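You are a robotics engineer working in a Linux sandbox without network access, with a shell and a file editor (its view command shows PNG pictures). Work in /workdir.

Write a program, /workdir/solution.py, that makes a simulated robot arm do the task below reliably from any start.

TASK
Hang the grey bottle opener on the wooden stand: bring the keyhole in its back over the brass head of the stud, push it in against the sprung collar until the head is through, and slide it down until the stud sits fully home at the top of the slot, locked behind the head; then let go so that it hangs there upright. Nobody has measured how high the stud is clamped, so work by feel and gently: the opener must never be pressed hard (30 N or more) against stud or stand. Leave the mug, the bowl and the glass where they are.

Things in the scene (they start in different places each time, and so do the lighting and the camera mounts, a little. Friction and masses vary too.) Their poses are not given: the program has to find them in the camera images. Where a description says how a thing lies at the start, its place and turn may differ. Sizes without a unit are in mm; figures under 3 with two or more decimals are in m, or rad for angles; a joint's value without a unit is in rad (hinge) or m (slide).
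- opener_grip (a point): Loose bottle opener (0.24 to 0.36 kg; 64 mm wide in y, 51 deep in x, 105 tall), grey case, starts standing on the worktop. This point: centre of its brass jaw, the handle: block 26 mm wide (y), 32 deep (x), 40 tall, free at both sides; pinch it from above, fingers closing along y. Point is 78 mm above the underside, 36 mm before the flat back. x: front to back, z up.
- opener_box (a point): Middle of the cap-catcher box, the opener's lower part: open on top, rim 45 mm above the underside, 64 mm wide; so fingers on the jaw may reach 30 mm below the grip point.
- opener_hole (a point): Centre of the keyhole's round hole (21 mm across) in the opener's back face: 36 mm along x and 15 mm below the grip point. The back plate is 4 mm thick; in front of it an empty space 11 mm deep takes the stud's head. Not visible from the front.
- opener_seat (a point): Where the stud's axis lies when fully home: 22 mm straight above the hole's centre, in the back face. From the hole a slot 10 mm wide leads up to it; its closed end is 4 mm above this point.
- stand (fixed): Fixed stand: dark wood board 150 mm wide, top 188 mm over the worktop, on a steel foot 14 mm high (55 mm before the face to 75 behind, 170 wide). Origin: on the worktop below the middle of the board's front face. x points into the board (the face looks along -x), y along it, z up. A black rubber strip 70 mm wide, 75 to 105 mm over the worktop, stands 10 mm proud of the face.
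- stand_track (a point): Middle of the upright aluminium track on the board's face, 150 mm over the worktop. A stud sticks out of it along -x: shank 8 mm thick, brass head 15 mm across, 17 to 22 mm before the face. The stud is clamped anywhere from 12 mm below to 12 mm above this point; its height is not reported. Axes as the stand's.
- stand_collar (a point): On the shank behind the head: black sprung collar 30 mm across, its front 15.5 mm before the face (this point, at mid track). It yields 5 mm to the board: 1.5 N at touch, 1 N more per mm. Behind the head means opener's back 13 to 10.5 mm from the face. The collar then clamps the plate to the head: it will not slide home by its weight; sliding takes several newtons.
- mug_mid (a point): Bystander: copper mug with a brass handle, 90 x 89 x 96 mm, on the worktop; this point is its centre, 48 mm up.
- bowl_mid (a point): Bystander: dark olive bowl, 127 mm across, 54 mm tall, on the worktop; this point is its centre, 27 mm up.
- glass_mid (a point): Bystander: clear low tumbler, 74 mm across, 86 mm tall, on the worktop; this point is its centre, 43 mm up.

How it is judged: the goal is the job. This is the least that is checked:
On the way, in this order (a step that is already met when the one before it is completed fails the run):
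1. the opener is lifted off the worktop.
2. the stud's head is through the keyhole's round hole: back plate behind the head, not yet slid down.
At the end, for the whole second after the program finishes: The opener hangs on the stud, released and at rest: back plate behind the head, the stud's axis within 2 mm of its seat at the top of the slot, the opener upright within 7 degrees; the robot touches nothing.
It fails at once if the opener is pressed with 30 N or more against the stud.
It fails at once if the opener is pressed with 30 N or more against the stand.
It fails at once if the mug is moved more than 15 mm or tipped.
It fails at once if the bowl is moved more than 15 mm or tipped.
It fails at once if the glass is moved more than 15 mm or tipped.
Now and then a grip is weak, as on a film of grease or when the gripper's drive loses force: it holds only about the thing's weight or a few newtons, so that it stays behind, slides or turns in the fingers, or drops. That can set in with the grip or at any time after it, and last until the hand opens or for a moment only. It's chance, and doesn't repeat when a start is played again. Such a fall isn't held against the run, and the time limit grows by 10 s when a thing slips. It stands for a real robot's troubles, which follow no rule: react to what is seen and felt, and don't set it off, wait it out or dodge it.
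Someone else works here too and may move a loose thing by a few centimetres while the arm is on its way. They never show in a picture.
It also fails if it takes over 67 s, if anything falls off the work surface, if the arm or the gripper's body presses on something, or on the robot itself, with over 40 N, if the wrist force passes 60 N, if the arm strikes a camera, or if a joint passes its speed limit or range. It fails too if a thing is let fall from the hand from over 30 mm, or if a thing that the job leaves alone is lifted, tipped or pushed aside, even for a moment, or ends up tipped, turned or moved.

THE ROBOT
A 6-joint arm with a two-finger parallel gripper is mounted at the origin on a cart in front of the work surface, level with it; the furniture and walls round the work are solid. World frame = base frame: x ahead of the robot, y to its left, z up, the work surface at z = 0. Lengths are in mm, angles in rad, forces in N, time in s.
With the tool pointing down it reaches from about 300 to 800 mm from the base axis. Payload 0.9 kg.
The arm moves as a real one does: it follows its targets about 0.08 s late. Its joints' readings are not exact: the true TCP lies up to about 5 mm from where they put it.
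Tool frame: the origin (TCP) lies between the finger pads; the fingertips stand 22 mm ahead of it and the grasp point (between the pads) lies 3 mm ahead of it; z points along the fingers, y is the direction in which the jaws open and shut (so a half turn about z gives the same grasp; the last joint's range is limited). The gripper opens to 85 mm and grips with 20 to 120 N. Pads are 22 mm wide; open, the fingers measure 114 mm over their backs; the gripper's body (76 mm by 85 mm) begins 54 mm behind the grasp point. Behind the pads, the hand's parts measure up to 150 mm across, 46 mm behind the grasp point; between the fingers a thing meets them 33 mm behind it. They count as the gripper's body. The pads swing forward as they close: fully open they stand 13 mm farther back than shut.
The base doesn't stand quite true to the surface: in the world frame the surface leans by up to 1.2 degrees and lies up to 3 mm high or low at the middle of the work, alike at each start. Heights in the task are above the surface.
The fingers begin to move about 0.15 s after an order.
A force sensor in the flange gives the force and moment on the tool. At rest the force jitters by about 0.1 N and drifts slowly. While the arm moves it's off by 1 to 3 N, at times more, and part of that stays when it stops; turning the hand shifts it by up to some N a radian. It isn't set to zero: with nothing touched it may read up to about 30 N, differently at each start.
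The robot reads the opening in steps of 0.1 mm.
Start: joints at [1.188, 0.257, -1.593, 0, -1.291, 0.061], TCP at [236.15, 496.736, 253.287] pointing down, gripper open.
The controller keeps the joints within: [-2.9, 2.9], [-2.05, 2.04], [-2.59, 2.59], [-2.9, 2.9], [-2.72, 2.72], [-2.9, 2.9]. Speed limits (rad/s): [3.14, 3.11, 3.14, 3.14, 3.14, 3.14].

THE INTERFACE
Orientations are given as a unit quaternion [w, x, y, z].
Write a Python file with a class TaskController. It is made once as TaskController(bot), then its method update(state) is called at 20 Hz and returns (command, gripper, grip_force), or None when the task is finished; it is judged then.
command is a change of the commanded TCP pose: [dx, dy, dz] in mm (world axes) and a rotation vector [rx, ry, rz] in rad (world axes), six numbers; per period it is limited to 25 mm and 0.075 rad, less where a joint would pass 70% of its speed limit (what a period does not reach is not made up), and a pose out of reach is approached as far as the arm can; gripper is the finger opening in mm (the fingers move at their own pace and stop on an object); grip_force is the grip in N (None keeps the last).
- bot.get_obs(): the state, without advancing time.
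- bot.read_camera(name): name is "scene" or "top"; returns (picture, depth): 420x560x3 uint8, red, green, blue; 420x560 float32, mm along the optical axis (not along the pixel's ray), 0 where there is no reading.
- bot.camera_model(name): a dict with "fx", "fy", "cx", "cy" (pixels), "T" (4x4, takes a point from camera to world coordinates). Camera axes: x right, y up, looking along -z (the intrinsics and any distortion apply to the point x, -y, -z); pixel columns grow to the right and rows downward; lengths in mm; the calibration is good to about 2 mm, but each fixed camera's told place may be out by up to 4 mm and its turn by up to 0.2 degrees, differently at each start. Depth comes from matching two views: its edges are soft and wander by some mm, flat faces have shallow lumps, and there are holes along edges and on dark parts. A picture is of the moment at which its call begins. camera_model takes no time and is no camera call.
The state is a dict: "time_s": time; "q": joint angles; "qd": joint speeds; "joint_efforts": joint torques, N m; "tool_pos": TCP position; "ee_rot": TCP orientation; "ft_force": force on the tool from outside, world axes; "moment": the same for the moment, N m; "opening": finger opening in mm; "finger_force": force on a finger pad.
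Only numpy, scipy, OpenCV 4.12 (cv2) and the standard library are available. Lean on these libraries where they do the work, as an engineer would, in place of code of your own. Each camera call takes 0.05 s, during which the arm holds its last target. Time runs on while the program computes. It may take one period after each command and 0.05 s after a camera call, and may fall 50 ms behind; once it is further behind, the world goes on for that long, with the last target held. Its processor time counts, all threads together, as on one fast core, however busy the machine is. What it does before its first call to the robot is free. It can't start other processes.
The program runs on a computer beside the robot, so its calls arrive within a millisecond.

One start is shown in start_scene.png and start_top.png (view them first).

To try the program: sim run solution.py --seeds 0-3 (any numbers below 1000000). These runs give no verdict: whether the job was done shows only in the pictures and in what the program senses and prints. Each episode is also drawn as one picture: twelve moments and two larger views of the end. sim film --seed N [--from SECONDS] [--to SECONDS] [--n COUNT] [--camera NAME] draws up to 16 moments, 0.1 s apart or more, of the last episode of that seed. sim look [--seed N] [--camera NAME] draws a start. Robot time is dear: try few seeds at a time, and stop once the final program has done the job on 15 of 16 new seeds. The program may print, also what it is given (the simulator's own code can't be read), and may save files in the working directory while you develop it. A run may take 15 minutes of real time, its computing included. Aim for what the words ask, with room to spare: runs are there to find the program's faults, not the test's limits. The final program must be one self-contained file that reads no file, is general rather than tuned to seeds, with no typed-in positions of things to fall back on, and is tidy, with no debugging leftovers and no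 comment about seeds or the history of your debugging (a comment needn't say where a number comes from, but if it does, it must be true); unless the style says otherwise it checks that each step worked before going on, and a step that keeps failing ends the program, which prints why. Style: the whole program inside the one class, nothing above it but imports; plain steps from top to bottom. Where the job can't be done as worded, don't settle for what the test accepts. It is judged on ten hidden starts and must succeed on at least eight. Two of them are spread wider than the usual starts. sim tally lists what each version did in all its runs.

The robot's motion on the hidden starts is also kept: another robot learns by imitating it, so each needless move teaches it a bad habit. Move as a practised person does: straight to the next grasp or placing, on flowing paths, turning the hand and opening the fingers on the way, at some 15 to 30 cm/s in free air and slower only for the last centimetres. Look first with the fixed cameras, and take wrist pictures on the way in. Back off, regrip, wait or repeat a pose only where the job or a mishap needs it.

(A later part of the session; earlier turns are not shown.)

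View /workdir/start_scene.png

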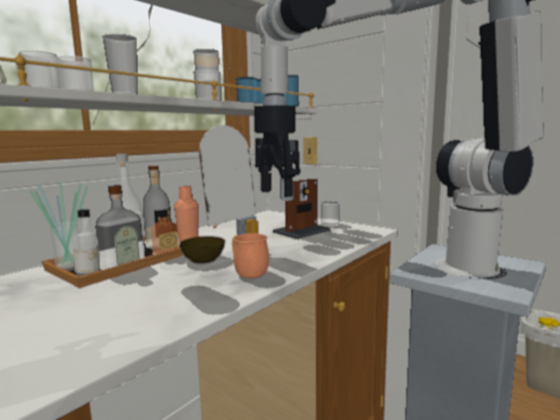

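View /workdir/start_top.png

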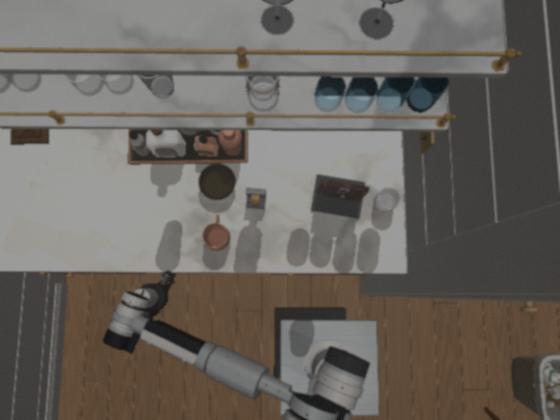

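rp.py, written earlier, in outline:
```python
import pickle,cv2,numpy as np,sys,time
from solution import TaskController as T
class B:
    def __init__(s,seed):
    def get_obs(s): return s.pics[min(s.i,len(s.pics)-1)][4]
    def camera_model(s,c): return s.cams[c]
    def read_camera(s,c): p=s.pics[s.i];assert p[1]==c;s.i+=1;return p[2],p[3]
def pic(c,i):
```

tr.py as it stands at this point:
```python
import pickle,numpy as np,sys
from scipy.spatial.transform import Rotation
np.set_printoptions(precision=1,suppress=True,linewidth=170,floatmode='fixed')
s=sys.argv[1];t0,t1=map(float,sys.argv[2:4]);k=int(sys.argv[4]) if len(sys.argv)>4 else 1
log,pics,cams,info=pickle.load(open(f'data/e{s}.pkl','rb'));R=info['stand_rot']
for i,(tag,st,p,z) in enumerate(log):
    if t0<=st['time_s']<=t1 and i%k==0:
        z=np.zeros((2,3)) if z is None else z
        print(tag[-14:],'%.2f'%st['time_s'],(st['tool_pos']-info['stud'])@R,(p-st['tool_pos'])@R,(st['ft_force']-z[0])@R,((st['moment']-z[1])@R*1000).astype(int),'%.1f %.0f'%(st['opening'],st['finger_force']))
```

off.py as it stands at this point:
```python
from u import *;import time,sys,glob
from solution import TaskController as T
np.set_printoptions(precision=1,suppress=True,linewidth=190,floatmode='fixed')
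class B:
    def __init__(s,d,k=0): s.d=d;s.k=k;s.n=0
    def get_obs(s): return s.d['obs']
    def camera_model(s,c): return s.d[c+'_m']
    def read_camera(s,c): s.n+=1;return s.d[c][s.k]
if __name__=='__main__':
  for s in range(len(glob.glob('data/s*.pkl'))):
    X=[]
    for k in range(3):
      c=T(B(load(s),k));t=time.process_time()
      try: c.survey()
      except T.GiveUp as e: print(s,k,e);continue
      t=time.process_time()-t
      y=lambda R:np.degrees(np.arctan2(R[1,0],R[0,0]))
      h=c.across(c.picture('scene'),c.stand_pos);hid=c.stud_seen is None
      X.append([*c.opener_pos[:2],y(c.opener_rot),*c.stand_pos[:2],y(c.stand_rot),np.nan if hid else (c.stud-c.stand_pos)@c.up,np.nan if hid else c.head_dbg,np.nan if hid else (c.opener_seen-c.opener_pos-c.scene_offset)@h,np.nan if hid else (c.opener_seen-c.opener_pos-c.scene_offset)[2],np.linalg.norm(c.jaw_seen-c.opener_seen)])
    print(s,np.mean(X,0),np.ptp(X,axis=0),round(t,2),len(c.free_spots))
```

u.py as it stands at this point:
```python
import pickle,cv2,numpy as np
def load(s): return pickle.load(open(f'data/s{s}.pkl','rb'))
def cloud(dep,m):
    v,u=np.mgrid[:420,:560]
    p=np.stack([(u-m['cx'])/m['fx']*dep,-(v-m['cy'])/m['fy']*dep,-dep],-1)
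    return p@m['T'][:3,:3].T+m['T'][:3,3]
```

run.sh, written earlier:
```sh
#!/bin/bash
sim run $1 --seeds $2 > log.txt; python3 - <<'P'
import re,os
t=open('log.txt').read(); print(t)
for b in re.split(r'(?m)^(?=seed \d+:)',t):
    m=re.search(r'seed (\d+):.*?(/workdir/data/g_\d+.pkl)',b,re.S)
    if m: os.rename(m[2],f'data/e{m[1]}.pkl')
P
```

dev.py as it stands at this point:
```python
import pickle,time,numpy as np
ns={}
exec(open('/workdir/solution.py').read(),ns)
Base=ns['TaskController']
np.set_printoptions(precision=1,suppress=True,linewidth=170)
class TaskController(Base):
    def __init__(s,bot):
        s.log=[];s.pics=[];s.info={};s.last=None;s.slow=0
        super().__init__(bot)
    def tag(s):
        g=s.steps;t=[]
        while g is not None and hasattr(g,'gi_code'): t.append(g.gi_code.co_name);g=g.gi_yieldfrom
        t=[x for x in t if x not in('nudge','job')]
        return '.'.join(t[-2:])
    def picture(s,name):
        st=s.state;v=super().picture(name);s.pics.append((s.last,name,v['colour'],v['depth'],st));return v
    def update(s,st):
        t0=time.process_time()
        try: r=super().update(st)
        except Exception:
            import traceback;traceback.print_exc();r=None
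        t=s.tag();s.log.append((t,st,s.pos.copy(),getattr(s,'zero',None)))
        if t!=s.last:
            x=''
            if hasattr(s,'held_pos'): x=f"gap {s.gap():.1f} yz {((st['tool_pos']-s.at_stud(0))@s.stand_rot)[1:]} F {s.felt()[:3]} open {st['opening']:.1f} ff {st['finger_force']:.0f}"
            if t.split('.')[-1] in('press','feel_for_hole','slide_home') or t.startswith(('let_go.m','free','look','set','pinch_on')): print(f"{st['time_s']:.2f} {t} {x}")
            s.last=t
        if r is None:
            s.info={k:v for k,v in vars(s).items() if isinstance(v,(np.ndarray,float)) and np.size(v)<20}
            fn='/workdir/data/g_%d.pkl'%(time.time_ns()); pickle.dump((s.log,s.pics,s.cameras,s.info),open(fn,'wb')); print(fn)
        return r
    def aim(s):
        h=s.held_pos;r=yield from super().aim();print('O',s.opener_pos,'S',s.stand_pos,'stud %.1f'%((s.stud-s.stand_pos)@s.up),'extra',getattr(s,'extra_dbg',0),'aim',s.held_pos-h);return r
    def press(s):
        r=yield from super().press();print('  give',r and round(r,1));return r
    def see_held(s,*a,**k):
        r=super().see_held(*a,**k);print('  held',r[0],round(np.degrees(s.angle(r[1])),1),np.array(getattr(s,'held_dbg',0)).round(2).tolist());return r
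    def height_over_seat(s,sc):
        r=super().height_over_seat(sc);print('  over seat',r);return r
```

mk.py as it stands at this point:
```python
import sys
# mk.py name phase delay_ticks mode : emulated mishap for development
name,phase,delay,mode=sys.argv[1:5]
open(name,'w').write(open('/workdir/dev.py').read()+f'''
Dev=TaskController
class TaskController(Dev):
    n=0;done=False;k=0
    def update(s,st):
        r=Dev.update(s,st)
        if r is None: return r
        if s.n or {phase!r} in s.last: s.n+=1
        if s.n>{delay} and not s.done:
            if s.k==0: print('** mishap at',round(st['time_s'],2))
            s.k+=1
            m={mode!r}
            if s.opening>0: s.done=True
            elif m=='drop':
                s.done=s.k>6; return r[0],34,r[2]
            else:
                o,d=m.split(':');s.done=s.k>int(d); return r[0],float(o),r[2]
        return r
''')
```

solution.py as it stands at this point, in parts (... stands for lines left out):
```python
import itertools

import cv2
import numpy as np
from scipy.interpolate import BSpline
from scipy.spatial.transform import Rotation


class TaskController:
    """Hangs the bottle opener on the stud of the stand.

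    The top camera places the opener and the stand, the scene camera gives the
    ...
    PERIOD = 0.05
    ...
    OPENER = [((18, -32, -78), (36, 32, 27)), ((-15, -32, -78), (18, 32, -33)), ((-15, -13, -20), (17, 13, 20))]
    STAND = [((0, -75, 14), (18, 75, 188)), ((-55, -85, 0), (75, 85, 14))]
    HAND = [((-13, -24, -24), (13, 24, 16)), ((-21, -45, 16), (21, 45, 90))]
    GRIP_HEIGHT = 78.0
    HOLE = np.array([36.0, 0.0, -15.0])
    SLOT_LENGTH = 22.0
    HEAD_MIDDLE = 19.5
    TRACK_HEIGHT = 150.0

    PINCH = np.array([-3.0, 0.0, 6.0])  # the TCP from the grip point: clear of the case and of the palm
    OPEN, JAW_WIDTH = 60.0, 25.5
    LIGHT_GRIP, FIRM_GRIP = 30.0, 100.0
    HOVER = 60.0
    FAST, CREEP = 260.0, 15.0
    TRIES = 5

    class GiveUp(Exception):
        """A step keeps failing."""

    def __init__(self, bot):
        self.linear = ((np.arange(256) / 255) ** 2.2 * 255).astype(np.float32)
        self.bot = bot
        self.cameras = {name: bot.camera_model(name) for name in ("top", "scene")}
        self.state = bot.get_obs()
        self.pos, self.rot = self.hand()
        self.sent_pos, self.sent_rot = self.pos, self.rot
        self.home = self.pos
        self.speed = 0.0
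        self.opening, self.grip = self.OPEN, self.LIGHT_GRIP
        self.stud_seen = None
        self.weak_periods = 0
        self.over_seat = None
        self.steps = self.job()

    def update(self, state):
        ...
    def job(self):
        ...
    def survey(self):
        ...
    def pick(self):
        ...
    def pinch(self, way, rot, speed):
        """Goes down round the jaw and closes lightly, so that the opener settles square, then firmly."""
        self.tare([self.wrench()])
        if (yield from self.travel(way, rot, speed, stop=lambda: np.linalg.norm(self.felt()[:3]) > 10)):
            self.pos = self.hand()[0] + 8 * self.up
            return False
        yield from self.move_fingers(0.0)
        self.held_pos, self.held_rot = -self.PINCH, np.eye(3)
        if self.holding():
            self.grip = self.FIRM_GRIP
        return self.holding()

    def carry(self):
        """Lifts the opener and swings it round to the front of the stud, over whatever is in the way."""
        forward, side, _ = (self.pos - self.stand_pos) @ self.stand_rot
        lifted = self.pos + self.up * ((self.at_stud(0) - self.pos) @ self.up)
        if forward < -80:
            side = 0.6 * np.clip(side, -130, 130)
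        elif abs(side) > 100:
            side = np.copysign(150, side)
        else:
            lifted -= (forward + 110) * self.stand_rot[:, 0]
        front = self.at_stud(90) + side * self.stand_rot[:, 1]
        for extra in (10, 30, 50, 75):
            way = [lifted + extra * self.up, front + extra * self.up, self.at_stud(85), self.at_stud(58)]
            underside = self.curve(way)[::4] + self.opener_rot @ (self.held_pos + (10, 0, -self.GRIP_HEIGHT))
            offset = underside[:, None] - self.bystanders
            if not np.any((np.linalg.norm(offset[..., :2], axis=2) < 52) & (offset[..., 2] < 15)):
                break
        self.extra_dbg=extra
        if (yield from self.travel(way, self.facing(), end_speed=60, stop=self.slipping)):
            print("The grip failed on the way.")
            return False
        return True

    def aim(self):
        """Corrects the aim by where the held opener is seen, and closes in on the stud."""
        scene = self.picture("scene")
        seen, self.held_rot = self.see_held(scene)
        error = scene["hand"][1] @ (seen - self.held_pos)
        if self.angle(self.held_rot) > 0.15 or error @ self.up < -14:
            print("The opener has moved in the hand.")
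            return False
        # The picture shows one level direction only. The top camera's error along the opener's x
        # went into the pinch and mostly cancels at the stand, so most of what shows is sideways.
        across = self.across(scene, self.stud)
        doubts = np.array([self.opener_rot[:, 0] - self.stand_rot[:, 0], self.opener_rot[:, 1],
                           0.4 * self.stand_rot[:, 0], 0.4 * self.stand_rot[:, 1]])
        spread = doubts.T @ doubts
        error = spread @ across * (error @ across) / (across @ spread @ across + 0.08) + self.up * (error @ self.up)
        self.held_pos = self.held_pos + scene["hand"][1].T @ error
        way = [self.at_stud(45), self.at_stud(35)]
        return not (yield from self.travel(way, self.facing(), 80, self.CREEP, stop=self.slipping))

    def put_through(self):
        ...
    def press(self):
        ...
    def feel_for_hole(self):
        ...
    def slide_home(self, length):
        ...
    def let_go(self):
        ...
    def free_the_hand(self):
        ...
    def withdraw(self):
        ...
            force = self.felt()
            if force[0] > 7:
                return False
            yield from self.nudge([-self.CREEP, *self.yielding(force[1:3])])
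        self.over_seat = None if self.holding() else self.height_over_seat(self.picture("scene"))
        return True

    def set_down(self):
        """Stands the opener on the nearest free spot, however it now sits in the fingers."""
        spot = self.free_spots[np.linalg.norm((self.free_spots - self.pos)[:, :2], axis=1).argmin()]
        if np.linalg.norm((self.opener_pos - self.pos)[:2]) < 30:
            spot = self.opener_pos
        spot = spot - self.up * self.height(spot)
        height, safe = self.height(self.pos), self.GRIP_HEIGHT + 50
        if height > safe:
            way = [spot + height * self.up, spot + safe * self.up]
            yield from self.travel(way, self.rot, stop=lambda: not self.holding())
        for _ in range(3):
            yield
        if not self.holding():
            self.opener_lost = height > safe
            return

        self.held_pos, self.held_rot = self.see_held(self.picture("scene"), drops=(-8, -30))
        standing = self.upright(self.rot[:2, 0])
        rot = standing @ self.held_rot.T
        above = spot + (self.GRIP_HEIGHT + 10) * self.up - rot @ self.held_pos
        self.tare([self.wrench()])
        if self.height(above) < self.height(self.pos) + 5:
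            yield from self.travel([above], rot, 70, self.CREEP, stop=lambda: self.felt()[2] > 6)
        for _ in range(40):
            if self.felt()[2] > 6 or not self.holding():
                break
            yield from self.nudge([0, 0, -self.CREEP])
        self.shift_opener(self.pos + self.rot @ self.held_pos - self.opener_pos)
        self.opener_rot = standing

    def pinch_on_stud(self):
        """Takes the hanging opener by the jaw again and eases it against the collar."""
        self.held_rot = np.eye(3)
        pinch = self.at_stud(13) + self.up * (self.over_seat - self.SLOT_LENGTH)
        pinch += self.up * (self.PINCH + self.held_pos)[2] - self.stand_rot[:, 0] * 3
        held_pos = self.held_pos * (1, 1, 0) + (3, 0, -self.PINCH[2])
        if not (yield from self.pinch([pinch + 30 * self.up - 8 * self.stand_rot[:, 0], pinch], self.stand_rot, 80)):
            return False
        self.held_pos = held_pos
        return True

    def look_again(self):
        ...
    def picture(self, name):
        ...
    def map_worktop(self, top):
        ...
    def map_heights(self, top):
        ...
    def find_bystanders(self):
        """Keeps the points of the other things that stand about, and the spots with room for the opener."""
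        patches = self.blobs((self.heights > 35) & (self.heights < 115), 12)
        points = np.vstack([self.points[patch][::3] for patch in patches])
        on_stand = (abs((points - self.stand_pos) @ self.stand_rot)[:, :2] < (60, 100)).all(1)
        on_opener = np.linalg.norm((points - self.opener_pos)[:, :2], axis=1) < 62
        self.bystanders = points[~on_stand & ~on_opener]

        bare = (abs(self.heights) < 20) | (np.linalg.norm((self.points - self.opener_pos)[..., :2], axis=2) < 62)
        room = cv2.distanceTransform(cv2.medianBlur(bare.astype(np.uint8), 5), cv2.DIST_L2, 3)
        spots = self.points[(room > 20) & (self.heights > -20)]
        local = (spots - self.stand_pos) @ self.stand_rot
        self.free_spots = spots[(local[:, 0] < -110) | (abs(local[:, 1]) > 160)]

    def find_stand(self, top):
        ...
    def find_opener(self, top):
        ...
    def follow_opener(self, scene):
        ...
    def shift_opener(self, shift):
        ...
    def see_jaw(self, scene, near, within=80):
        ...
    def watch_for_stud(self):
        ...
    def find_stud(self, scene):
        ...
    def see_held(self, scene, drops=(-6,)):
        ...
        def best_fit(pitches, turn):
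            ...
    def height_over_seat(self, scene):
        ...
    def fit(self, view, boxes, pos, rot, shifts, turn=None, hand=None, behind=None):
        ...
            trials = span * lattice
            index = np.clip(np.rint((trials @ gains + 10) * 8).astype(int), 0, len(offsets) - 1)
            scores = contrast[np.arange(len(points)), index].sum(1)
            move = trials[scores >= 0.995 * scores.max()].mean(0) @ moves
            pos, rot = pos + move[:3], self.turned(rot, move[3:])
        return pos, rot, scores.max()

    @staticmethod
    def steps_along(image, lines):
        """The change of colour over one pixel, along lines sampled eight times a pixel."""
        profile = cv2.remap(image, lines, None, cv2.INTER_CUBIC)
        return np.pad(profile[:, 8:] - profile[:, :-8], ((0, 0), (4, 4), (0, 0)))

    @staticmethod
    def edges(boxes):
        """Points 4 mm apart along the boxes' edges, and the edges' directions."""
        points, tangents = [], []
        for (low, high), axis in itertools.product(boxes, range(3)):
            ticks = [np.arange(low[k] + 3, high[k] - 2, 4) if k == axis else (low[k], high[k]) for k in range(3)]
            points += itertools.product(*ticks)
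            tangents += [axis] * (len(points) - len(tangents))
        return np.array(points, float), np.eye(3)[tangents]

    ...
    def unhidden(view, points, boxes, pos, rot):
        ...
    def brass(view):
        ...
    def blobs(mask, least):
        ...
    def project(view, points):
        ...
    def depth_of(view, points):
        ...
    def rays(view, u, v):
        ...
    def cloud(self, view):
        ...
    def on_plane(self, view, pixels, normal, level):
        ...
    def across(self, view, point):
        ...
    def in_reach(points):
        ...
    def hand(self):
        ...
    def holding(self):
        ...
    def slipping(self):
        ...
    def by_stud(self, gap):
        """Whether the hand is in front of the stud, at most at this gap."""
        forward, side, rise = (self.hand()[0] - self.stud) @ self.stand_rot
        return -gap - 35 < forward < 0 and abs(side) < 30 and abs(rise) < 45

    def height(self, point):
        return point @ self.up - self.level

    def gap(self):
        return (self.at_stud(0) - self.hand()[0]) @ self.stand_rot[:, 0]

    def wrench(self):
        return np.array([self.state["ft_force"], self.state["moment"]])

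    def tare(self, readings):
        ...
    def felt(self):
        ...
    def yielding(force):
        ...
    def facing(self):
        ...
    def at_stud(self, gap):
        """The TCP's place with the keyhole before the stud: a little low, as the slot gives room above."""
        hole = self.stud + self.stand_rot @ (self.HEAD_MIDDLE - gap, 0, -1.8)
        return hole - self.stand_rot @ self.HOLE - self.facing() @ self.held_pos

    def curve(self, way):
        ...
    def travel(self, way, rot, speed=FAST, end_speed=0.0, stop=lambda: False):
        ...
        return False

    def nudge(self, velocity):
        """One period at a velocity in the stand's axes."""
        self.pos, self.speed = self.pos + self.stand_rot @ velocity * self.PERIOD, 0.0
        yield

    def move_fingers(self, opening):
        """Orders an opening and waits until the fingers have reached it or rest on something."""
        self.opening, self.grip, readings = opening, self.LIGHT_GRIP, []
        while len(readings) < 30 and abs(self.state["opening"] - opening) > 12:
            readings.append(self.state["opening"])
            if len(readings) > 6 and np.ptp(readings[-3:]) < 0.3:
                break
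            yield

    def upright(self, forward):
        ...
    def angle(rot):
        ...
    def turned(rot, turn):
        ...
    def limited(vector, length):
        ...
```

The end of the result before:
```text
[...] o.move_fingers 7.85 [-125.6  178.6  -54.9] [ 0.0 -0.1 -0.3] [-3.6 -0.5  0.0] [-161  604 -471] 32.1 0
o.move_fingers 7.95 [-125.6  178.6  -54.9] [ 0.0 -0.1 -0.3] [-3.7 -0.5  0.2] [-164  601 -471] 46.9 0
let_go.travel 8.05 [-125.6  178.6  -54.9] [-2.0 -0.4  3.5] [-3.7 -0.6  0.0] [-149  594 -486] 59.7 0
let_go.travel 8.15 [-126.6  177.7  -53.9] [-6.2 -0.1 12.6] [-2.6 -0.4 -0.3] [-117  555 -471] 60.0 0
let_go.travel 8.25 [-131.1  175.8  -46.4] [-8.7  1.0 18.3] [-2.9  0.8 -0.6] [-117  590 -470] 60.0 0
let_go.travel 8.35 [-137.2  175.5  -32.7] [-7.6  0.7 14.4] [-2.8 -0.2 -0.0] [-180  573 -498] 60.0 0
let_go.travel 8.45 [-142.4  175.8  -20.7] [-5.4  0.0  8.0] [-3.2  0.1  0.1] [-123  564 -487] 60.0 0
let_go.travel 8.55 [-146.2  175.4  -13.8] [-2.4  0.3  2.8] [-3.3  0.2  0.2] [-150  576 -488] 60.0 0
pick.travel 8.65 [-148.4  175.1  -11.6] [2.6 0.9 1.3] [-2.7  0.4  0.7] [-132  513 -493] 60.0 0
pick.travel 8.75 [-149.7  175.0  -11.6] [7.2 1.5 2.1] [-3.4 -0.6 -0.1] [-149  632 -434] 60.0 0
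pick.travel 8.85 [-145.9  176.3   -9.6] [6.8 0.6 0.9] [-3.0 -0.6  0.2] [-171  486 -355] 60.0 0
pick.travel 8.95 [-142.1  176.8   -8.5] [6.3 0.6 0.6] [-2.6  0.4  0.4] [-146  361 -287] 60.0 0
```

```bash
cd /workdir; cat > crop.py <<'E'
from rp import *
rows=[]
for s in map(int,sys.argv[1:]):
    b=B(s);c=T(b);r=[]
    for i in range(2,len(b.pics)):
        v=pic(c,i);p=v['hand'][0]-[0,0,40]
        if b.pics[i][1]=='top': im=v['colour'][130:290,200:400]
        else: u,w=c.project(v,p).astype(int);im=v['colour'][w-40:w+40,u-50:u+50]
        im=cv2.resize(im[...,::-1],(380,304),interpolation=cv2.INTER_CUBIC);cv2.putText(im,'%d %.1f'%(s,b.pics[i][4]['time_s']),(5,20),0,.7,(0,255,0),2);r.append(im)
    while len(r)%5: r.append(r[0]*0)
    rows+=[np.hstack(r[i:i+5]) for i in range(0,len(r),5)]
cv2.imwrite('a.png',np.vstack(rows))
E
python3 crop.py 2 5; python3 tr.py 2 4.2 8.3 3
```

View /workdir/a.png

```text
carry.travel 4.31 [-79.4 167.0  25.0] [-10.6 -30.6   4.2] [ 0.8  0.9 -1.2] [ 33 -37  -3] 25.1 97
carry.travel 4.46 [-91.2 132.2  30.1] [ -9.4 -33.4  -1.5] [-0.6  0.6 -1.6] [-28  -1  23] 25.1 97
et_down.travel 4.61 [-102.5   93.8   29.1] [ -3.7 -21.0  -2.4] [-0.1 -1.1 -1.5] [-43  30  14] 26.3 22
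et_down.travel 4.76 [-106.4   72.3   26.3] [ -1.9  -0.7 -13.7] [-0.1 -1.0 -2.7] [-141   -9   21] 26.3 22
et_down.travel 4.91 [-107.1   72.2   11.8] [ -1.8  -0.9 -18.1] [-0.3 -0.6 -2.4] [-36 -40  10] 26.3 22
et_down.travel 5.06 [-108.8   71.7   -7.1] [-0.1 -0.5 -8.0] [-0.5 -0.5 -3.1] [-49 -18  22] 26.3 22
_hand.set_down 5.21 [-109.0   71.6  -14.8] [ 0.1 -0.3 -0.9] [-0.5 -0.6 -2.4] [-49 -37   7] 26.3 22
et_down.travel 5.53 [-108.6   71.7  -15.4] [-1.2 -2.2 -6.1] [-0.2  0.3  1.4] [38 -7 12] 26.3 22
et_down.travel 5.68 [-109.0   68.9  -25.9] [-1.3 -0.7  0.4] [ 1.0 -0.4 -1.7] [ -5 156  13] 26.3 22
et_down.travel 5.83 [-111.7   67.3  -27.5] [ 0.8 -0.4 -1.9] [-0.2  0.6  0.1] [  7 356  43] 26.3 22
et_down.travel 5.98 [-111.8   66.0  -31.0] [ 0.3 -0.3 -2.4] [-0.1  0.0 -0.5] [-14 471  17] 26.3 22
_hand.set_down 6.13 [-114.0   65.2  -35.5] [ 2.4  0.3 -0.2] [-1.1 -0.3 -1.2] [-49 666  12] 26.3 22
_hand.set_down 6.28 [-111.2   66.2  -34.8] [-0.3 -0.8 -3.1] [ 0.0 -0.3 -0.6] [  7 542  36] 26.3 22
_hand.set_down 6.43 [-111.1   66.4  -37.3] [-0.5 -1.0 -2.9] [-0.1 -0.0 -0.4] [-12 555  17] 26.3 22
_hand.set_down 6.58 [-111.5   66.6  -39.9] [-0.1 -1.1 -2.5] [-0.0 -0.0 -0.6] [  3 533  31] 26.3 22
_hand.set_down 6.73 [-111.5   66.3  -42.3] [-0.1 -0.8 -2.4] [ 0.3  0.2 -0.6] [-18 548  23] 26.3 22
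_hand.set_down 6.88 [-111.5   65.9  -44.6] [-0.1 -0.5 -2.4] [0.3 0.3 0.0] [ -9 541  46] 26.3 22
_hand.set_down 7.03 [-111.5   65.8  -46.8] [-0.1 -0.3 -2.4] [-0.4  0.2 -0.1] [-27 541  25] 26.3 22
_hand.set_down 7.18 [-111.5   65.8  -49.1] [-0.1 -0.3 -2.4] [-0.6  0.1  0.2] [ -2 552   3] 26.3 22
_hand.set_down 7.33 [-111.5   65.7  -51.3] [-0.1 -0.3 -2.3] [-0.4  0.4 -0.8] [-16 517  37] 26.3 22
_hand.set_down 7.48 [-111.5   65.7  -53.6] [-0.1 -0.3 -2.3] [-0.4  0.3 -0.6] [-11 520  32] 26.3 22
_hand.set_down 7.63 [-111.5   65.7  -55.8] [-0.1 -0.3 -2.4] [-0.2 -0.1 -0.6] [  0 528  34] 26.3 22
_hand.set_down 7.78 [-111.5   65.7  -58.1] [-0.1 -0.3 -2.4] [-0.8  0.2 -0.5] [ -6 533  30] 26.3 22
_hand.set_down 7.93 [-111.5   65.8  -60.3] [-0.1 -0.3 -2.4] [-0.2 -0.4 -0.2] [ -7 528  19] 26.3 22
o.move_fingers 8.08 [-111.4   65.8  -62.6] [-0.1 -0.3 -1.6] [-0.6  0.5  0.8] [-58 507  32] 26.3 22
o.move_fingers 8.23 [-110.7   66.0  -63.0] [-0.9 -0.5 -1.1] [-2.0 -0.1  8.0] [-242    0  -23] 26.3 22
```

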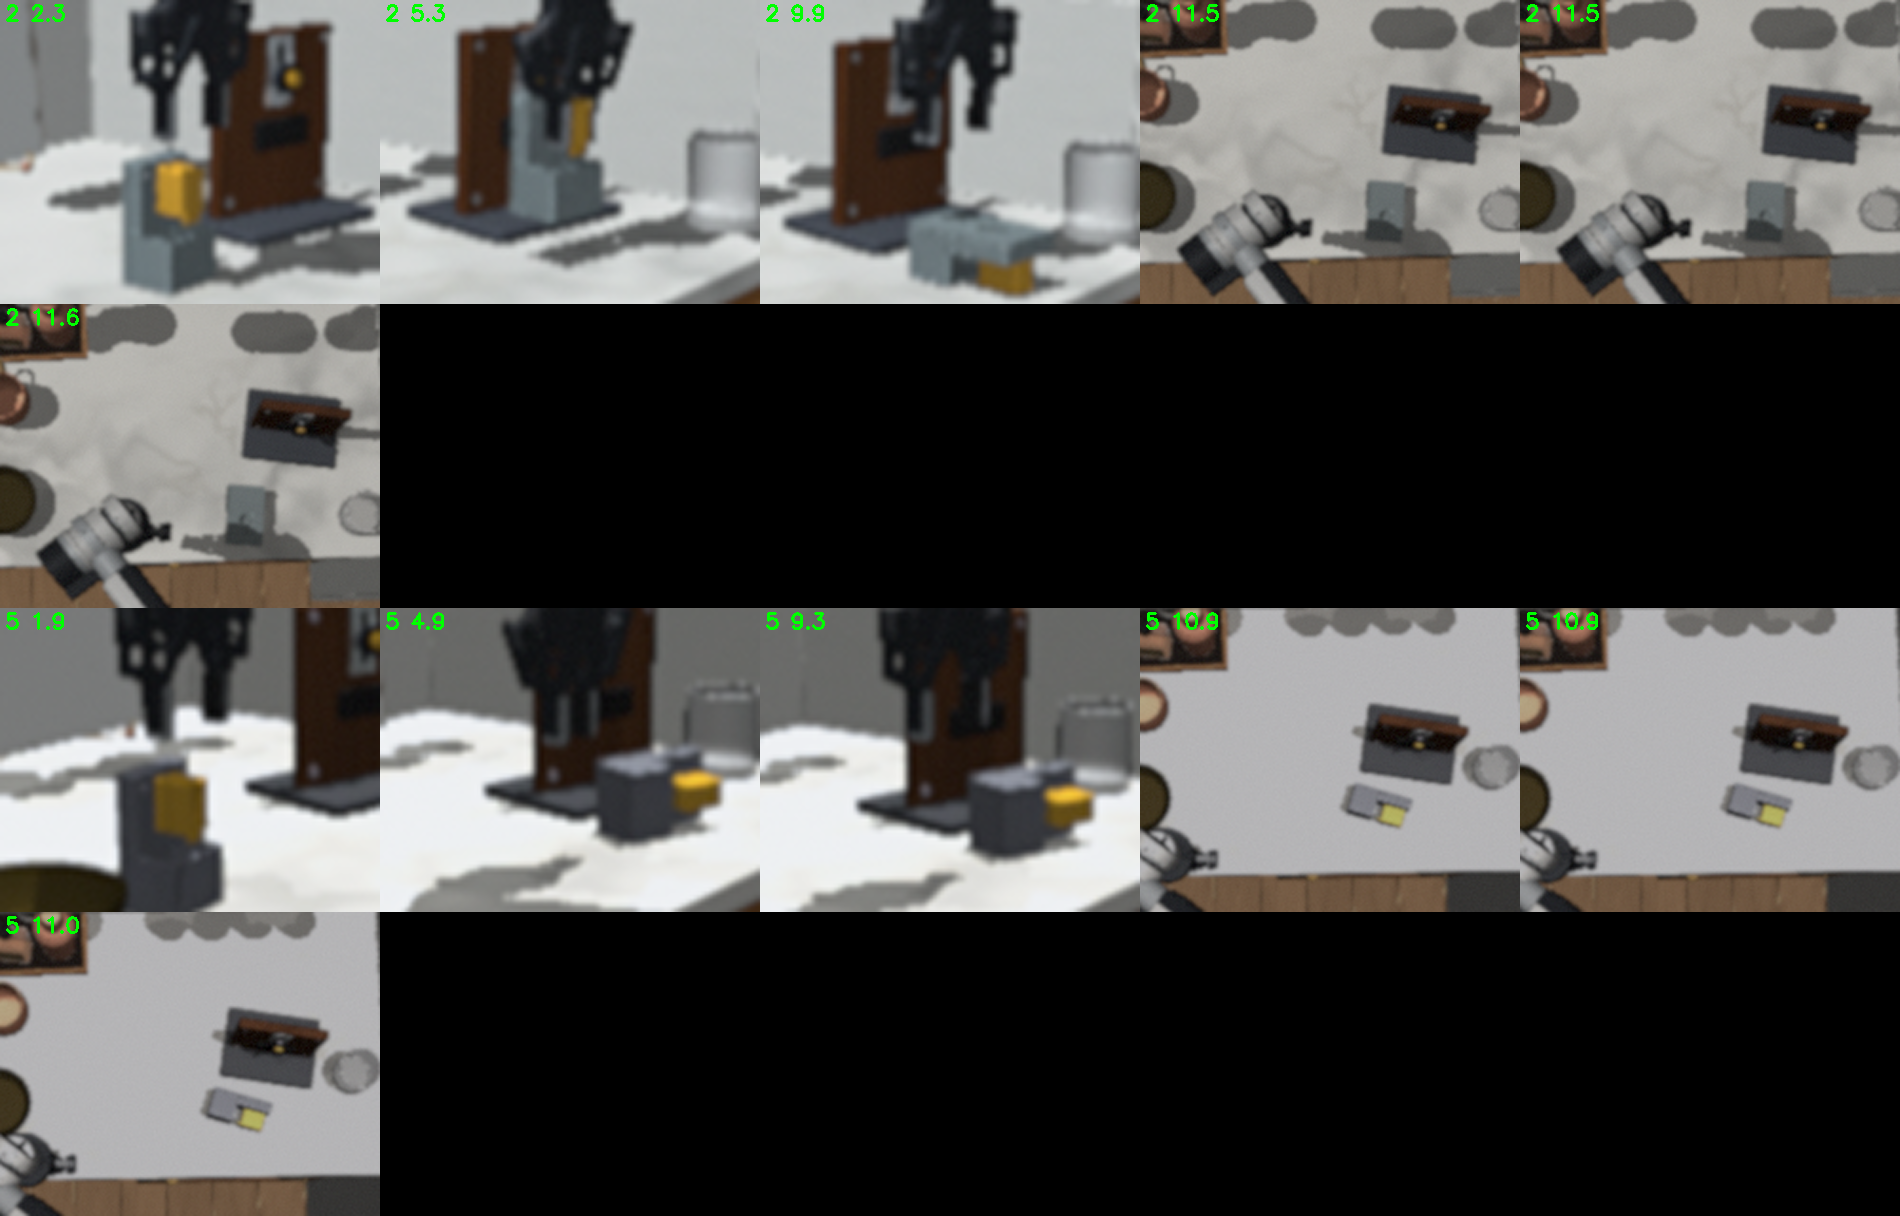

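```bash
cd /workdir; python3 - <<'E'
exec(open('ed.py').read())
F("see_held",'''
    def see_held(self, scene):
        """Where the scene camera has the grip point of the held opener, in the hand's frame."""
        hand_pos, rot = hand = scene["hand"][0] + self.scene_offset, scene["hand"][1]
        pos = self.fit(scene, self.OPENER, hand_pos - rot @ self.PINCH, rot,
                       [14 * self.across(scene, hand_pos), 16 * self.up], None, hand, self.backdrop["light"])[0]
        # Linear light finds the outline more surely, but draws its edges towards the brighter side.
        plain = dict(scene, light=np.float32(scene["colour"]))
        pos = self.fit(plain, self.OPENER, pos, rot, [4 * self.up], None, hand, np.float32(self.backdrop["colour"]))[0]
        return (pos - hand_pos) @ rot

    def see_swing(self, scene):
        """Roughly the angle by which the opener has swung in the fingers, from how far its box stands out."""
        points = self.cloud(scene).reshape(-1, 3) - self.scene_offset
        points = (points[self.height(points) > 18] - scene["hand"][0]) @ scene["hand"][1]
        box = points[((points > (-85, -36, -115)) & (points < (42, 42, -45))).all(1)]
        if len(box) < 30:
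            return 0.0
        return np.arcsin(np.clip((-13 - np.percentile(box[:, 0], 10)) / 75, -0.3, 0.6))
''')
R("""        seen, self.held_rot = self.see_held(scene)
        error = scene["hand"][1] @ (seen - self.held_pos)
        if self.angle(self.held_rot) > 0.15 or error @ self.up < -14:
""","""        error = scene["hand"][1] @ (self.see_held(scene) - self.held_pos)
        if self.see_swing(scene) > self.SWUNG or error @ self.up < -14:
""")
R("    TRIES = 5\n","    SWUNG = 0.17\n    TRIES = 5\n")
R("self.held_pos, self.held_rot = -self.PINCH, np.eye(3)","self.held_pos = -self.PINCH")
R("        self.held_rot = np.eye(3)\n","")
F("facing","")
s=s.replace("self.facing() @ self.held_pos","self.stand_rot @ self.held_pos").replace("self.facing()","self.stand_rot")
R("hole - self.stand_rot @ self.HOLE - self.stand_rot @ self.held_pos","hole - self.stand_rot @ (self.HOLE + self.held_pos)")
R("""    @staticmethod
    def angle(rot):
        return Rotation.from_matrix(rot).magnitude()

""","")
F("set_down",'''
    def set_down(self):
        """Stands the opener on the nearest free spot, by feel, as it may have slid in the fingers."""
        spots = np.vstack([self.free_spots, self.opener_pos])
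        spot = spots[np.linalg.norm((spots - self.pos)[:, :2], axis=1).argmin()]
        spot = spot - self.up * self.height(spot)
        height, safe = self.height(self.pos), self.GRIP_HEIGHT + 48
        way = [spot + height * self.up, spot + min(height, safe) * self.up]
        yield from self.travel(way, self.rot, stop=lambda: not self.holding())
        yield from self.pause(3)
        self.opener_lost = not self.holding()
        if self.opener_lost:
            return

        standing, swing = self.rot, self.see_swing(self.picture("scene"))
        if swing > self.SWUNG:
            yield from self.travel([self.pos + 5 * self.up], self.turned(standing, -swing * standing[:, 1]))
            yield from self.pause(4)
        self.tare([self.wrench()])
        while self.holding() and self.felt()[2] < 5 and self.height(self.pos) > self.GRIP_HEIGHT - 15:
            yield from self.nudge([0, 0, -18])
        self.shift_opener(self.pos - standing @ self.PINCH - self.opener_pos)
        self.opener_rot = standing
''')
R("""    def move_fingers(""","""    @staticmethod
    def pause(periods):
        for _ in range(periods):
            yield

    def move_fingers(""")
F("cloud",'''
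    @staticmethod
    def cloud(view):
        return view["eye"] + view["pixel_rays"] * view["depth"][..., None]
''')
R("""        self.cameras = {name: bot.camera_model(name) for name in ("top", "scene")}
""","""        self.cameras = {name: self.camera(name) for name in ("top", "scene")}
""")
F("picture",'''
    def camera(self, name):
        model = self.bot.camera_model(name)
        camera = dict(model, eye=model["T"][:3, 3], axes=model["T"][:3, :3])
        return dict(camera, pixel_rays=self.rays(camera, *np.indices((420, 560), float)[::-1]))

    def picture(self, name):
        """A picture with its camera's model and the pose of the hand at that moment."""
        hand = self.hand()
        colour, depth = self.bot.read_camera(name)
        self.state = self.bot.get_obs()
        nearest = cv2.erode(np.where(depth > 0, depth, np.float32(1e4)), np.ones((3, 3)))
        return dict(self.cameras[name], colour=colour, light=cv2.LUT(colour, self.linear), depth=depth,
                    nearest=nearest, hand=hand)
''')
s=s.replace("\n\n\n    def","\n\n    def")
W()
s=open('dev.py').read()
i=s.index("    def see_held");j=s.index("    def height_over")
s=s[:i]+"""    def see_swing(s,sc):
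        r=super().see_swing(sc);print('  swing %.1f'%np.degrees(r));return r
"""+s[j:]
s=s.replace("s.pics,s.cameras,","s.pics,{k:s.bot.camera_model(k) for k in s.cameras},")
open('dev.py','w').write(s)
s=open('mk.py').read()
s=s.replace("        r=Dev.update(s,st)\n","        ff=st['finger_force']\n        if {mode!r}.startswith('g') and s.k and not s.done: st=dict(st,finger_force=100.)\n        r=Dev.update(s,st)\n")
s=s.replace("                o,d=m.split(':');s.done=s.k>int(d); return r[0],float(o),r[2]","""                _,f,d=m.split(':');f=float(f)
                if s.k==1: s.o=st['opening']+.9;s.z=0
                if s.k>5 and s.k%3==0 and ff>f: s.o+=min(.1,max(.01,(ff-f)*.007))
                s.z=s.z+1 if ff<.05 else 0
                s.done=s.k>int(d) or s.z>3
                if s.k%8==0: print('   ff %.1f'%ff)
                return r[0],s.o,r[2]""")
open('mk.py','w').write(s)
E
python3 - <<'E'
from rp import *
o=[]
for s in [48,50,11,37,3,7,10,14,0,2,4,6,9,12,13,15,35,39,1]:
    c=T(B(s));c.survey();i=2
    while c.stud_seen is None: c.find_stud(pic(c,i));i+=1
    v=pic(c,i+1);t=time.process_time();o.append(np.degrees(c.see_swing(v)));c.see_held(v);t=time.process_time()-t
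print(np.array(o),np.mean(o),np.std(o),t)
E
```

```text
[ -7.8  -3.6  -4.7 -12.    1.6  -1.   -0.3  27.7  36.9  -0.6  -3.5  -1.6   2.   -4.1   1.   -5.   -4.6  -4.5  -6.7] 0.4839426241312079 11.497667229798463 0.10038311799999988
```

```bash
cd /workdir; cat > t6.py <<'E'
from off import *
L=[]
for s in range(56):
    c=T(B(load(s)));c.survey();b=(c.bystanders-c.stand_pos)@c.stand_rot
    f=b[(abs(b[:,1])<50)&(b[:,0]<0)];g=b[(b[:,1]>0)&(b[:,1]<170)&(b[:,0]<0)&(b[:,0]>-200)]
    d=np.linalg.norm((c.bystanders-c.opener_pos)[:,:2],axis=1).min()
    gl=b[(b[:,1]<60)&(np.hypot(b[:,0],b[:,1])<260)]
    print(s,'front',f[:,0].max().round() if len(f) else None,'left',g[g[:,0].argmax()].round() if len(g) else None,'opener',d.round(),'glass n',len(gl),np.percentile(gl[:,2],[50,100]).round() if len(gl) else '')
E
python3 t6.py
```

```text
0 front -93.0 left None opener 63.0 glass n 373 [ 73.0 118.0]
1 front None left None opener 213.0 glass n 234 [ 65.0 117.0]
2 front None left None opener 260.0 glass n 333 [ 67.0 118.0]
3 front None left None opener 234.0 glass n 297 [ 71.0 122.0]
4 front None left None opener 159.0 glass n 135 [ 53.0 113.0]
5 front None left None opener 103.0 glass n 251 [ 61.0 112.0]
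6 front None left None opener 94.0 glass n 58 [58.0 75.0]
7 front None left None opener 63.0 glass n 312 [ 71.0 121.0]
8 front None left None opener 124.0 glass n 242 [ 69.0 121.0]
9 front None left None opener 67.0 glass n 144 [ 60.0 113.0]
10 front None left None opener 66.0 glass n 270 [ 66.0 112.0]
11 front None left None opener 160.0 glass n 76 [47.0 68.0]
12 front None left None opener 110.0 glass n 33 [51.0 65.0]
13 front None left None opener 91.0 glass n 27 [58.0 71.0]
14 front -91.0 left [-122.0    1.0   50.0] opener 241.0 glass n 312 [ 70.0 121.0]
15 front None left None opener 226.0 glass n 152 [ 55.0 109.0]
16 front None left None opener 168.0 glass n 53 [49.0 67.0]
17 front None left None opener 166.0 glass n 27 [54.0 69.0]
18 front None left None opener 63.0 glass n 93 [ 49.0 110.0]
19 front None left None opener 220.0 glass n 257 [ 68.0 118.0]
20 front None left None opener 63.0 glass n 212 [ 67.0 119.0]
21 front None left None opener 235.0 glass n 148 [ 63.0 118.0]
22 front None left None opener 112.0 glass n 104 [ 58.0 115.0]
23 front None left None opener 112.0 glass n 65 [56.0 77.0]
24 front None left None opener 114.0 glass n 49 [52.0 73.0]
25 front None left None opener 255.0 glass n 272 [ 68.0 113.0]
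26 front None left None opener 175.0 glass n 266 [ 56.0 106.0]
27 front None left None opener 270.0 glass n 113 [ 57.0 116.0]
28 front None left None opener 65.0 glass n 230 [ 63.0 112.0]
29 front None left None opener 149.0 glass n 305 [ 67.0 115.0]
30 front None left None opener 227.0 glass n 172 [ 60.0 113.0]
31 front None left None opener 169.0 glass n 80 [ 60.0 117.0]
32 front None left None opener 125.0 glass n 250 [ 62.0 114.0]
33 front None left None opener 74.0 glass n 38 [52.0 69.0]
34 front None left None opener 255.0 glass n 257 [ 66.0 117.0]
35 front None left None opener 185.0 glass n 202 [ 65.0 119.0]
36 front None left None opener 96.0 glass n 13 [59.0 67.0]
37 front None left None opener 126.0 glass n 51 [52.0 70.0]
38 front None left None opener 124.0 glass n 211 [ 68.0 122.0]
39 front None left None opener 62.0 glass n 4 [43.0 52.0]
40 front None left None opener 110.0 glass n 44 [49.0 66.0]
41 front None left None opener 84.0 glass n 2 [37.0 38.0]
42 front None left None opener 95.0 glass n 4 [65.0 75.0]
43 front None left None opener 96.0 glass n 79 [53.0 75.0]
44 front -85.0 left [-101.0   30.0   48.0] opener 140.0 glass n 343 [ 69.0 115.0]
45 front None left None opener 95.0 glass n 11 [45.0 63.0]
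46 front None left None opener 236.0 glass n 299 [ 66.0 116.0]
47 front None left None opener 94.0 glass n 194 [ 68.0 118.0]
48 front None left None opener 176.0 glass n 14 [50.0 67.0]
49 front None left None opener 158.0 glass n 49 [53.0 73.0]
50 front None left None opener 81.0 glass n 15 [52.0 68.0]
51 front None left None opener 158.0 glass n 41 [58.0 80.0]
52 front None left None opener 151.0 glass n 218 [ 68.0 121.0]
53 front None left None opener 106.0 glass n 25 [52.0 68.0]
54 front None left None opener 75.0 glass n 54 [54.0 72.0]
55 front None left None opener 167.0 glass n 63 [55.0 75.0]
```

```bash
cd /workdir; python3 - <<'E'
exec(open('ed.py').read())
F("carry",'''
    def carry(self):
        """Lifts the opener and swings it round to the front of the stud, over anything near the way."""
        forward, side, _ = (self.pos - self.stand_pos) @ self.stand_rot
        start = self.pos
        if forward < -80:
            side = 0.6 * np.clip(side, -130, 130)
        elif abs(side) > 100:
            side = np.copysign(150, side)
        else:
            start = start - (forward + 100) * self.stand_rot[:, 0]
        front = self.at_stud(75) + side * self.stand_rot[:, 1]

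        level = self.height(front)
        way = [self.at_height(start, level + 10), front + 10 * self.up, self.at_stud(72), self.at_stud(52)]
        middles = self.curve(way) + self.opener_rot @ (13, 0, 0)
        if len(self.bystanders) and cdist(middles[:, :2], self.bystanders[:, :2]).min() < 56:
            way = [start, start + self.limited(front - start, 50), front, self.at_stud(60), self.at_stud(46)]
            way = [self.at_height(point, self.CLEAR_HEIGHT + self.GRIP_HEIGHT + self.PINCH[2]) for point in way]
            self.extra_dbg = 1
        if (yield from self.travel(way, self.stand_rot, end_speed=60, stop=self.slipping)):
            print("The grip failed on the way.")
            return False
        return True
''')
R("way = [self.at_stud(45), self.at_stud(35)]","way = [self.at_stud(40), self.at_stud(34)]")
R("from scipy.spatial.transform","from scipy.spatial.distance import cdist\nfrom scipy.spatial.transform")
R("    HOVER = 60.0\n","    HOVER = 60.0\n    CLEAR_HEIGHT = 112.0  # over the tallest bystander\n")
R("""    def gap(self):""","""    def at_height(self, point, height):
        return point + self.up * (height - self.height(point))

    def gap(self):""")
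R("""        spot = spot - self.up * self.height(spot)
        height, safe = self.height(self.pos), self.GRIP_HEIGHT + 48
        way = [spot + height * self.up, spot + min(height, safe) * self.up]
""","""        height = self.height(self.pos)
        way = [self.at_height(spot, height), self.at_height(spot, min(height, self.GRIP_HEIGHT + 48))]
""")
R("pos = middle" if False else """        points = np.vstack([self.points[patch][::3] for patch in patches])
        on_stand = (abs((points - self.stand_pos) @ self.stand_rot)[:, :2] < (60, 100)).all(1)
        on_opener = np.linalg.norm((points - self.opener_pos)[:, :2], axis=1) < 62
        self.bystanders = points[~on_stand & ~on_opener]
""","""        points = np.vstack([self.points[patch][::3] for patch in patches])
        on_stand = (abs((points - self.stand_pos) @ self.stand_rot)[:, :2] < (60, 100)).all(1)
        on_opener = (abs((points - self.opener_pos) @ self.opener_rot - (10, 0, 0))[:, :2] < (48, 54)).all(1)
        self.bystanders = points[~on_stand & ~on_opener]
""")
R("""        points = self.cloud(scene).reshape(-1, 3) - self.scene_offset
        points = (points[self.height(points) > 18] - scene["hand"][0]) @ scene["hand"][1]
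        box = points[((points > (-85, -36, -115)) & (points < (42, 42, -45))).all(1)]
""","""        hand_pos, hand_rot = scene["hand"]
        points = self.cloud(scene)[abs(scene["depth"] - self.depth_of(scene, hand_pos)) < 120] - self.scene_offset
        points = (points[self.height(points) > 18] - hand_pos) @ hand_rot
        box = points[((points > (-70, -36, -82)) & (points < (42, 42, -45))).all(1)]
""")
R("(-13 - np.percentile(box[:, 0], 10)) / 75","(-10 - np.percentile(box[:, 0], 10)) / 70")
W()
E
OMP_NUM_THREADS=1 python3 - <<'E'
from rp import *
o=[]
for s in [48,50,11,37,3,7,10,14,0,2,4,6,9,12,13,15,35,39,1]:
    c=T(B(s));c.survey();i=2
    while c.stud_seen is None: c.find_stud(pic(c,i));i+=1
    t=time.process_time();v=pic(c,i+1);o.append(np.degrees(c.see_swing(v)));c.see_held(v);t=time.process_time()-t
print(np.array(o),np.mean(o),np.std(o),t)
import off
from u import load
o=[]
for s in range(56):
    c=T(off.B(load(s)));c.survey();c.extra_dbg=0;c.held_pos=-c.PINCH;c.rot=c.opener_rot;c.pos=c.opener_pos+c.rot@c.PINCH;c.stud=c.stand_pos+c.stand_rot@(-19.5,0,150)
    c.slipping=lambda:False;next(c.carry())
    if c.extra_dbg: o.append(s)
    if s in(0,14,44):
        b=(c.bystanders-c.stand_pos)@c.stand_rot;b=b[(b[:,0]<-60)&(abs(b[:,1])<120)&(b[:,2]>55)&(b[:,2]<85)&(c.bystanders[:,1]>-215)];print(s,np.median(b,0),b.max(0),b.min(0))
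print(o)
E
./run.sh dev.py 44,14,8 | grep -v drawn; sim film --seed 44 --from 4.4 --to 7.5 --n 9
```

```text
[ -5.9  -1.4  -2.5 -10.3   4.3   1.4   2.4  -3.3   6.    2.   -1.2   0.9   4.6  -1.8   3.5  -2.5  -2.3  -2.2  -4.5] -0.6782643738281953 3.9281279630803714 0.022214548
0 [-136.3  -40.4   62.5] [-101.3   -4.3   77.2] [-176.0  -80.1   55.1]
14 [-127.7  -51.7   64.0] [-91.0   1.5  79.1] [-168.5  -80.5   55.5]
44 [-119.8  -21.2   61.9] [-89.0  42.7  69.4] [-145.5  -33.1   55.5]
[0, 14, 44]
seed 44: ran (12.6 s, 0.1 s of it while the program computed)
  peaks (forces smoothed over 0.04 s; joint_speed as a share of its limit): {'wrist_N': 14.68, 'joint_speed': 0.24}
  printed:
      swing -2.9
    O [408.  281.7  76.8] S [ 490.6 -126.2   -2.2] stud 143.4 extra 1 aim [ 2.6  4.3 -1.5]
    6.45 press.press gap 32.1 yz [ 0.8 -0.2] F [0.3 0.4 0. ] open 25.0 ff 98
      give 5.1
    8.10 slide_home gap 11.8 yz [ 0.9 -0.1] F [-8.8 -0.4  1.5] open 25.0 ff 98
    10.15 let_go.move_fingers gap 12.0 yz [  0.7 -22.6] F [-9.   1.6 10.4] open 25.0 ff 99
      over seat 0.6623353797548021
    The opener hangs on the stud.
    /workdir/data/g_1799226168653205895.pkl
seed 14: ran (13.02 s, 0.07 s of it while the program computed)
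  peaks (forces smoothed over 0.04 s; joint_speed as a share of its limit): {'wrist_N': 17.0, 'joint_speed': 0.18}
  printed:
      swing -3.7
    O [516.4 137.3  78. ] S [597.2 -95.6   0.2] stud 156.9 extra 1 aim [ 2.8  9.9 -1.9]
    6.33 press.press gap 31.3 yz [-0.9  1. ] F [-0.5 -0.4  0.2] open 25.4 ff 96
      give 5.1
    8.12 slide_home gap 14.2 yz [0.7 0.5] F [-9.   0.8  2.8] open 25.4 ff 96
    10.57 let_go.move_fingers gap 15.0 yz [  2.8 -22.3] F [-8.4  0.2 10. ] open 25.4 ff 97
      over seat -0.2700096392900226
    The opener hangs on the stud.
    /workdir/data/g_1799226167669569392.pkl
seed 8: ran (11.78 s, 0.08 s of it while the program computed)
  peaks (forces smoothed over 0.04 s; joint_speed as a share of its limit): {'wrist_N': 15.62, 'joint_speed': 0.22}; upsets: ['opener was moved 16 mm at 2.0 s']
  printed:
    The opener has been moved by 16 mm.
      swing -4.4
    O [437.6 247.3  77.4] S [506.7 -35.7  -1.2] stud 149.2 extra 0 aim [ 1.4  5.7 -0.4]
    5.93 press.press gap 31.0 yz [0.4 0.6] F [ 0.  -0.1  0.4] open 24.8 ff 98
      give 4.9
    7.53 slide_home gap 14.2 yz [ 0.2 -0.1] F [-8.9 -0.3  2.4] open 24.8 ff 97
    9.33 let_go.move_fingers gap 14.7 yz [  0.7 -20.4] F [-10.4   1.4  10.6] open 24.8 ff 98
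      over seat -0.28013999065628203
    The opener hangs on the stud.
    /workdir/data/g_1799226169470202700.pkl
3 run

picture: /workdir/pics/part_1_44.png
```

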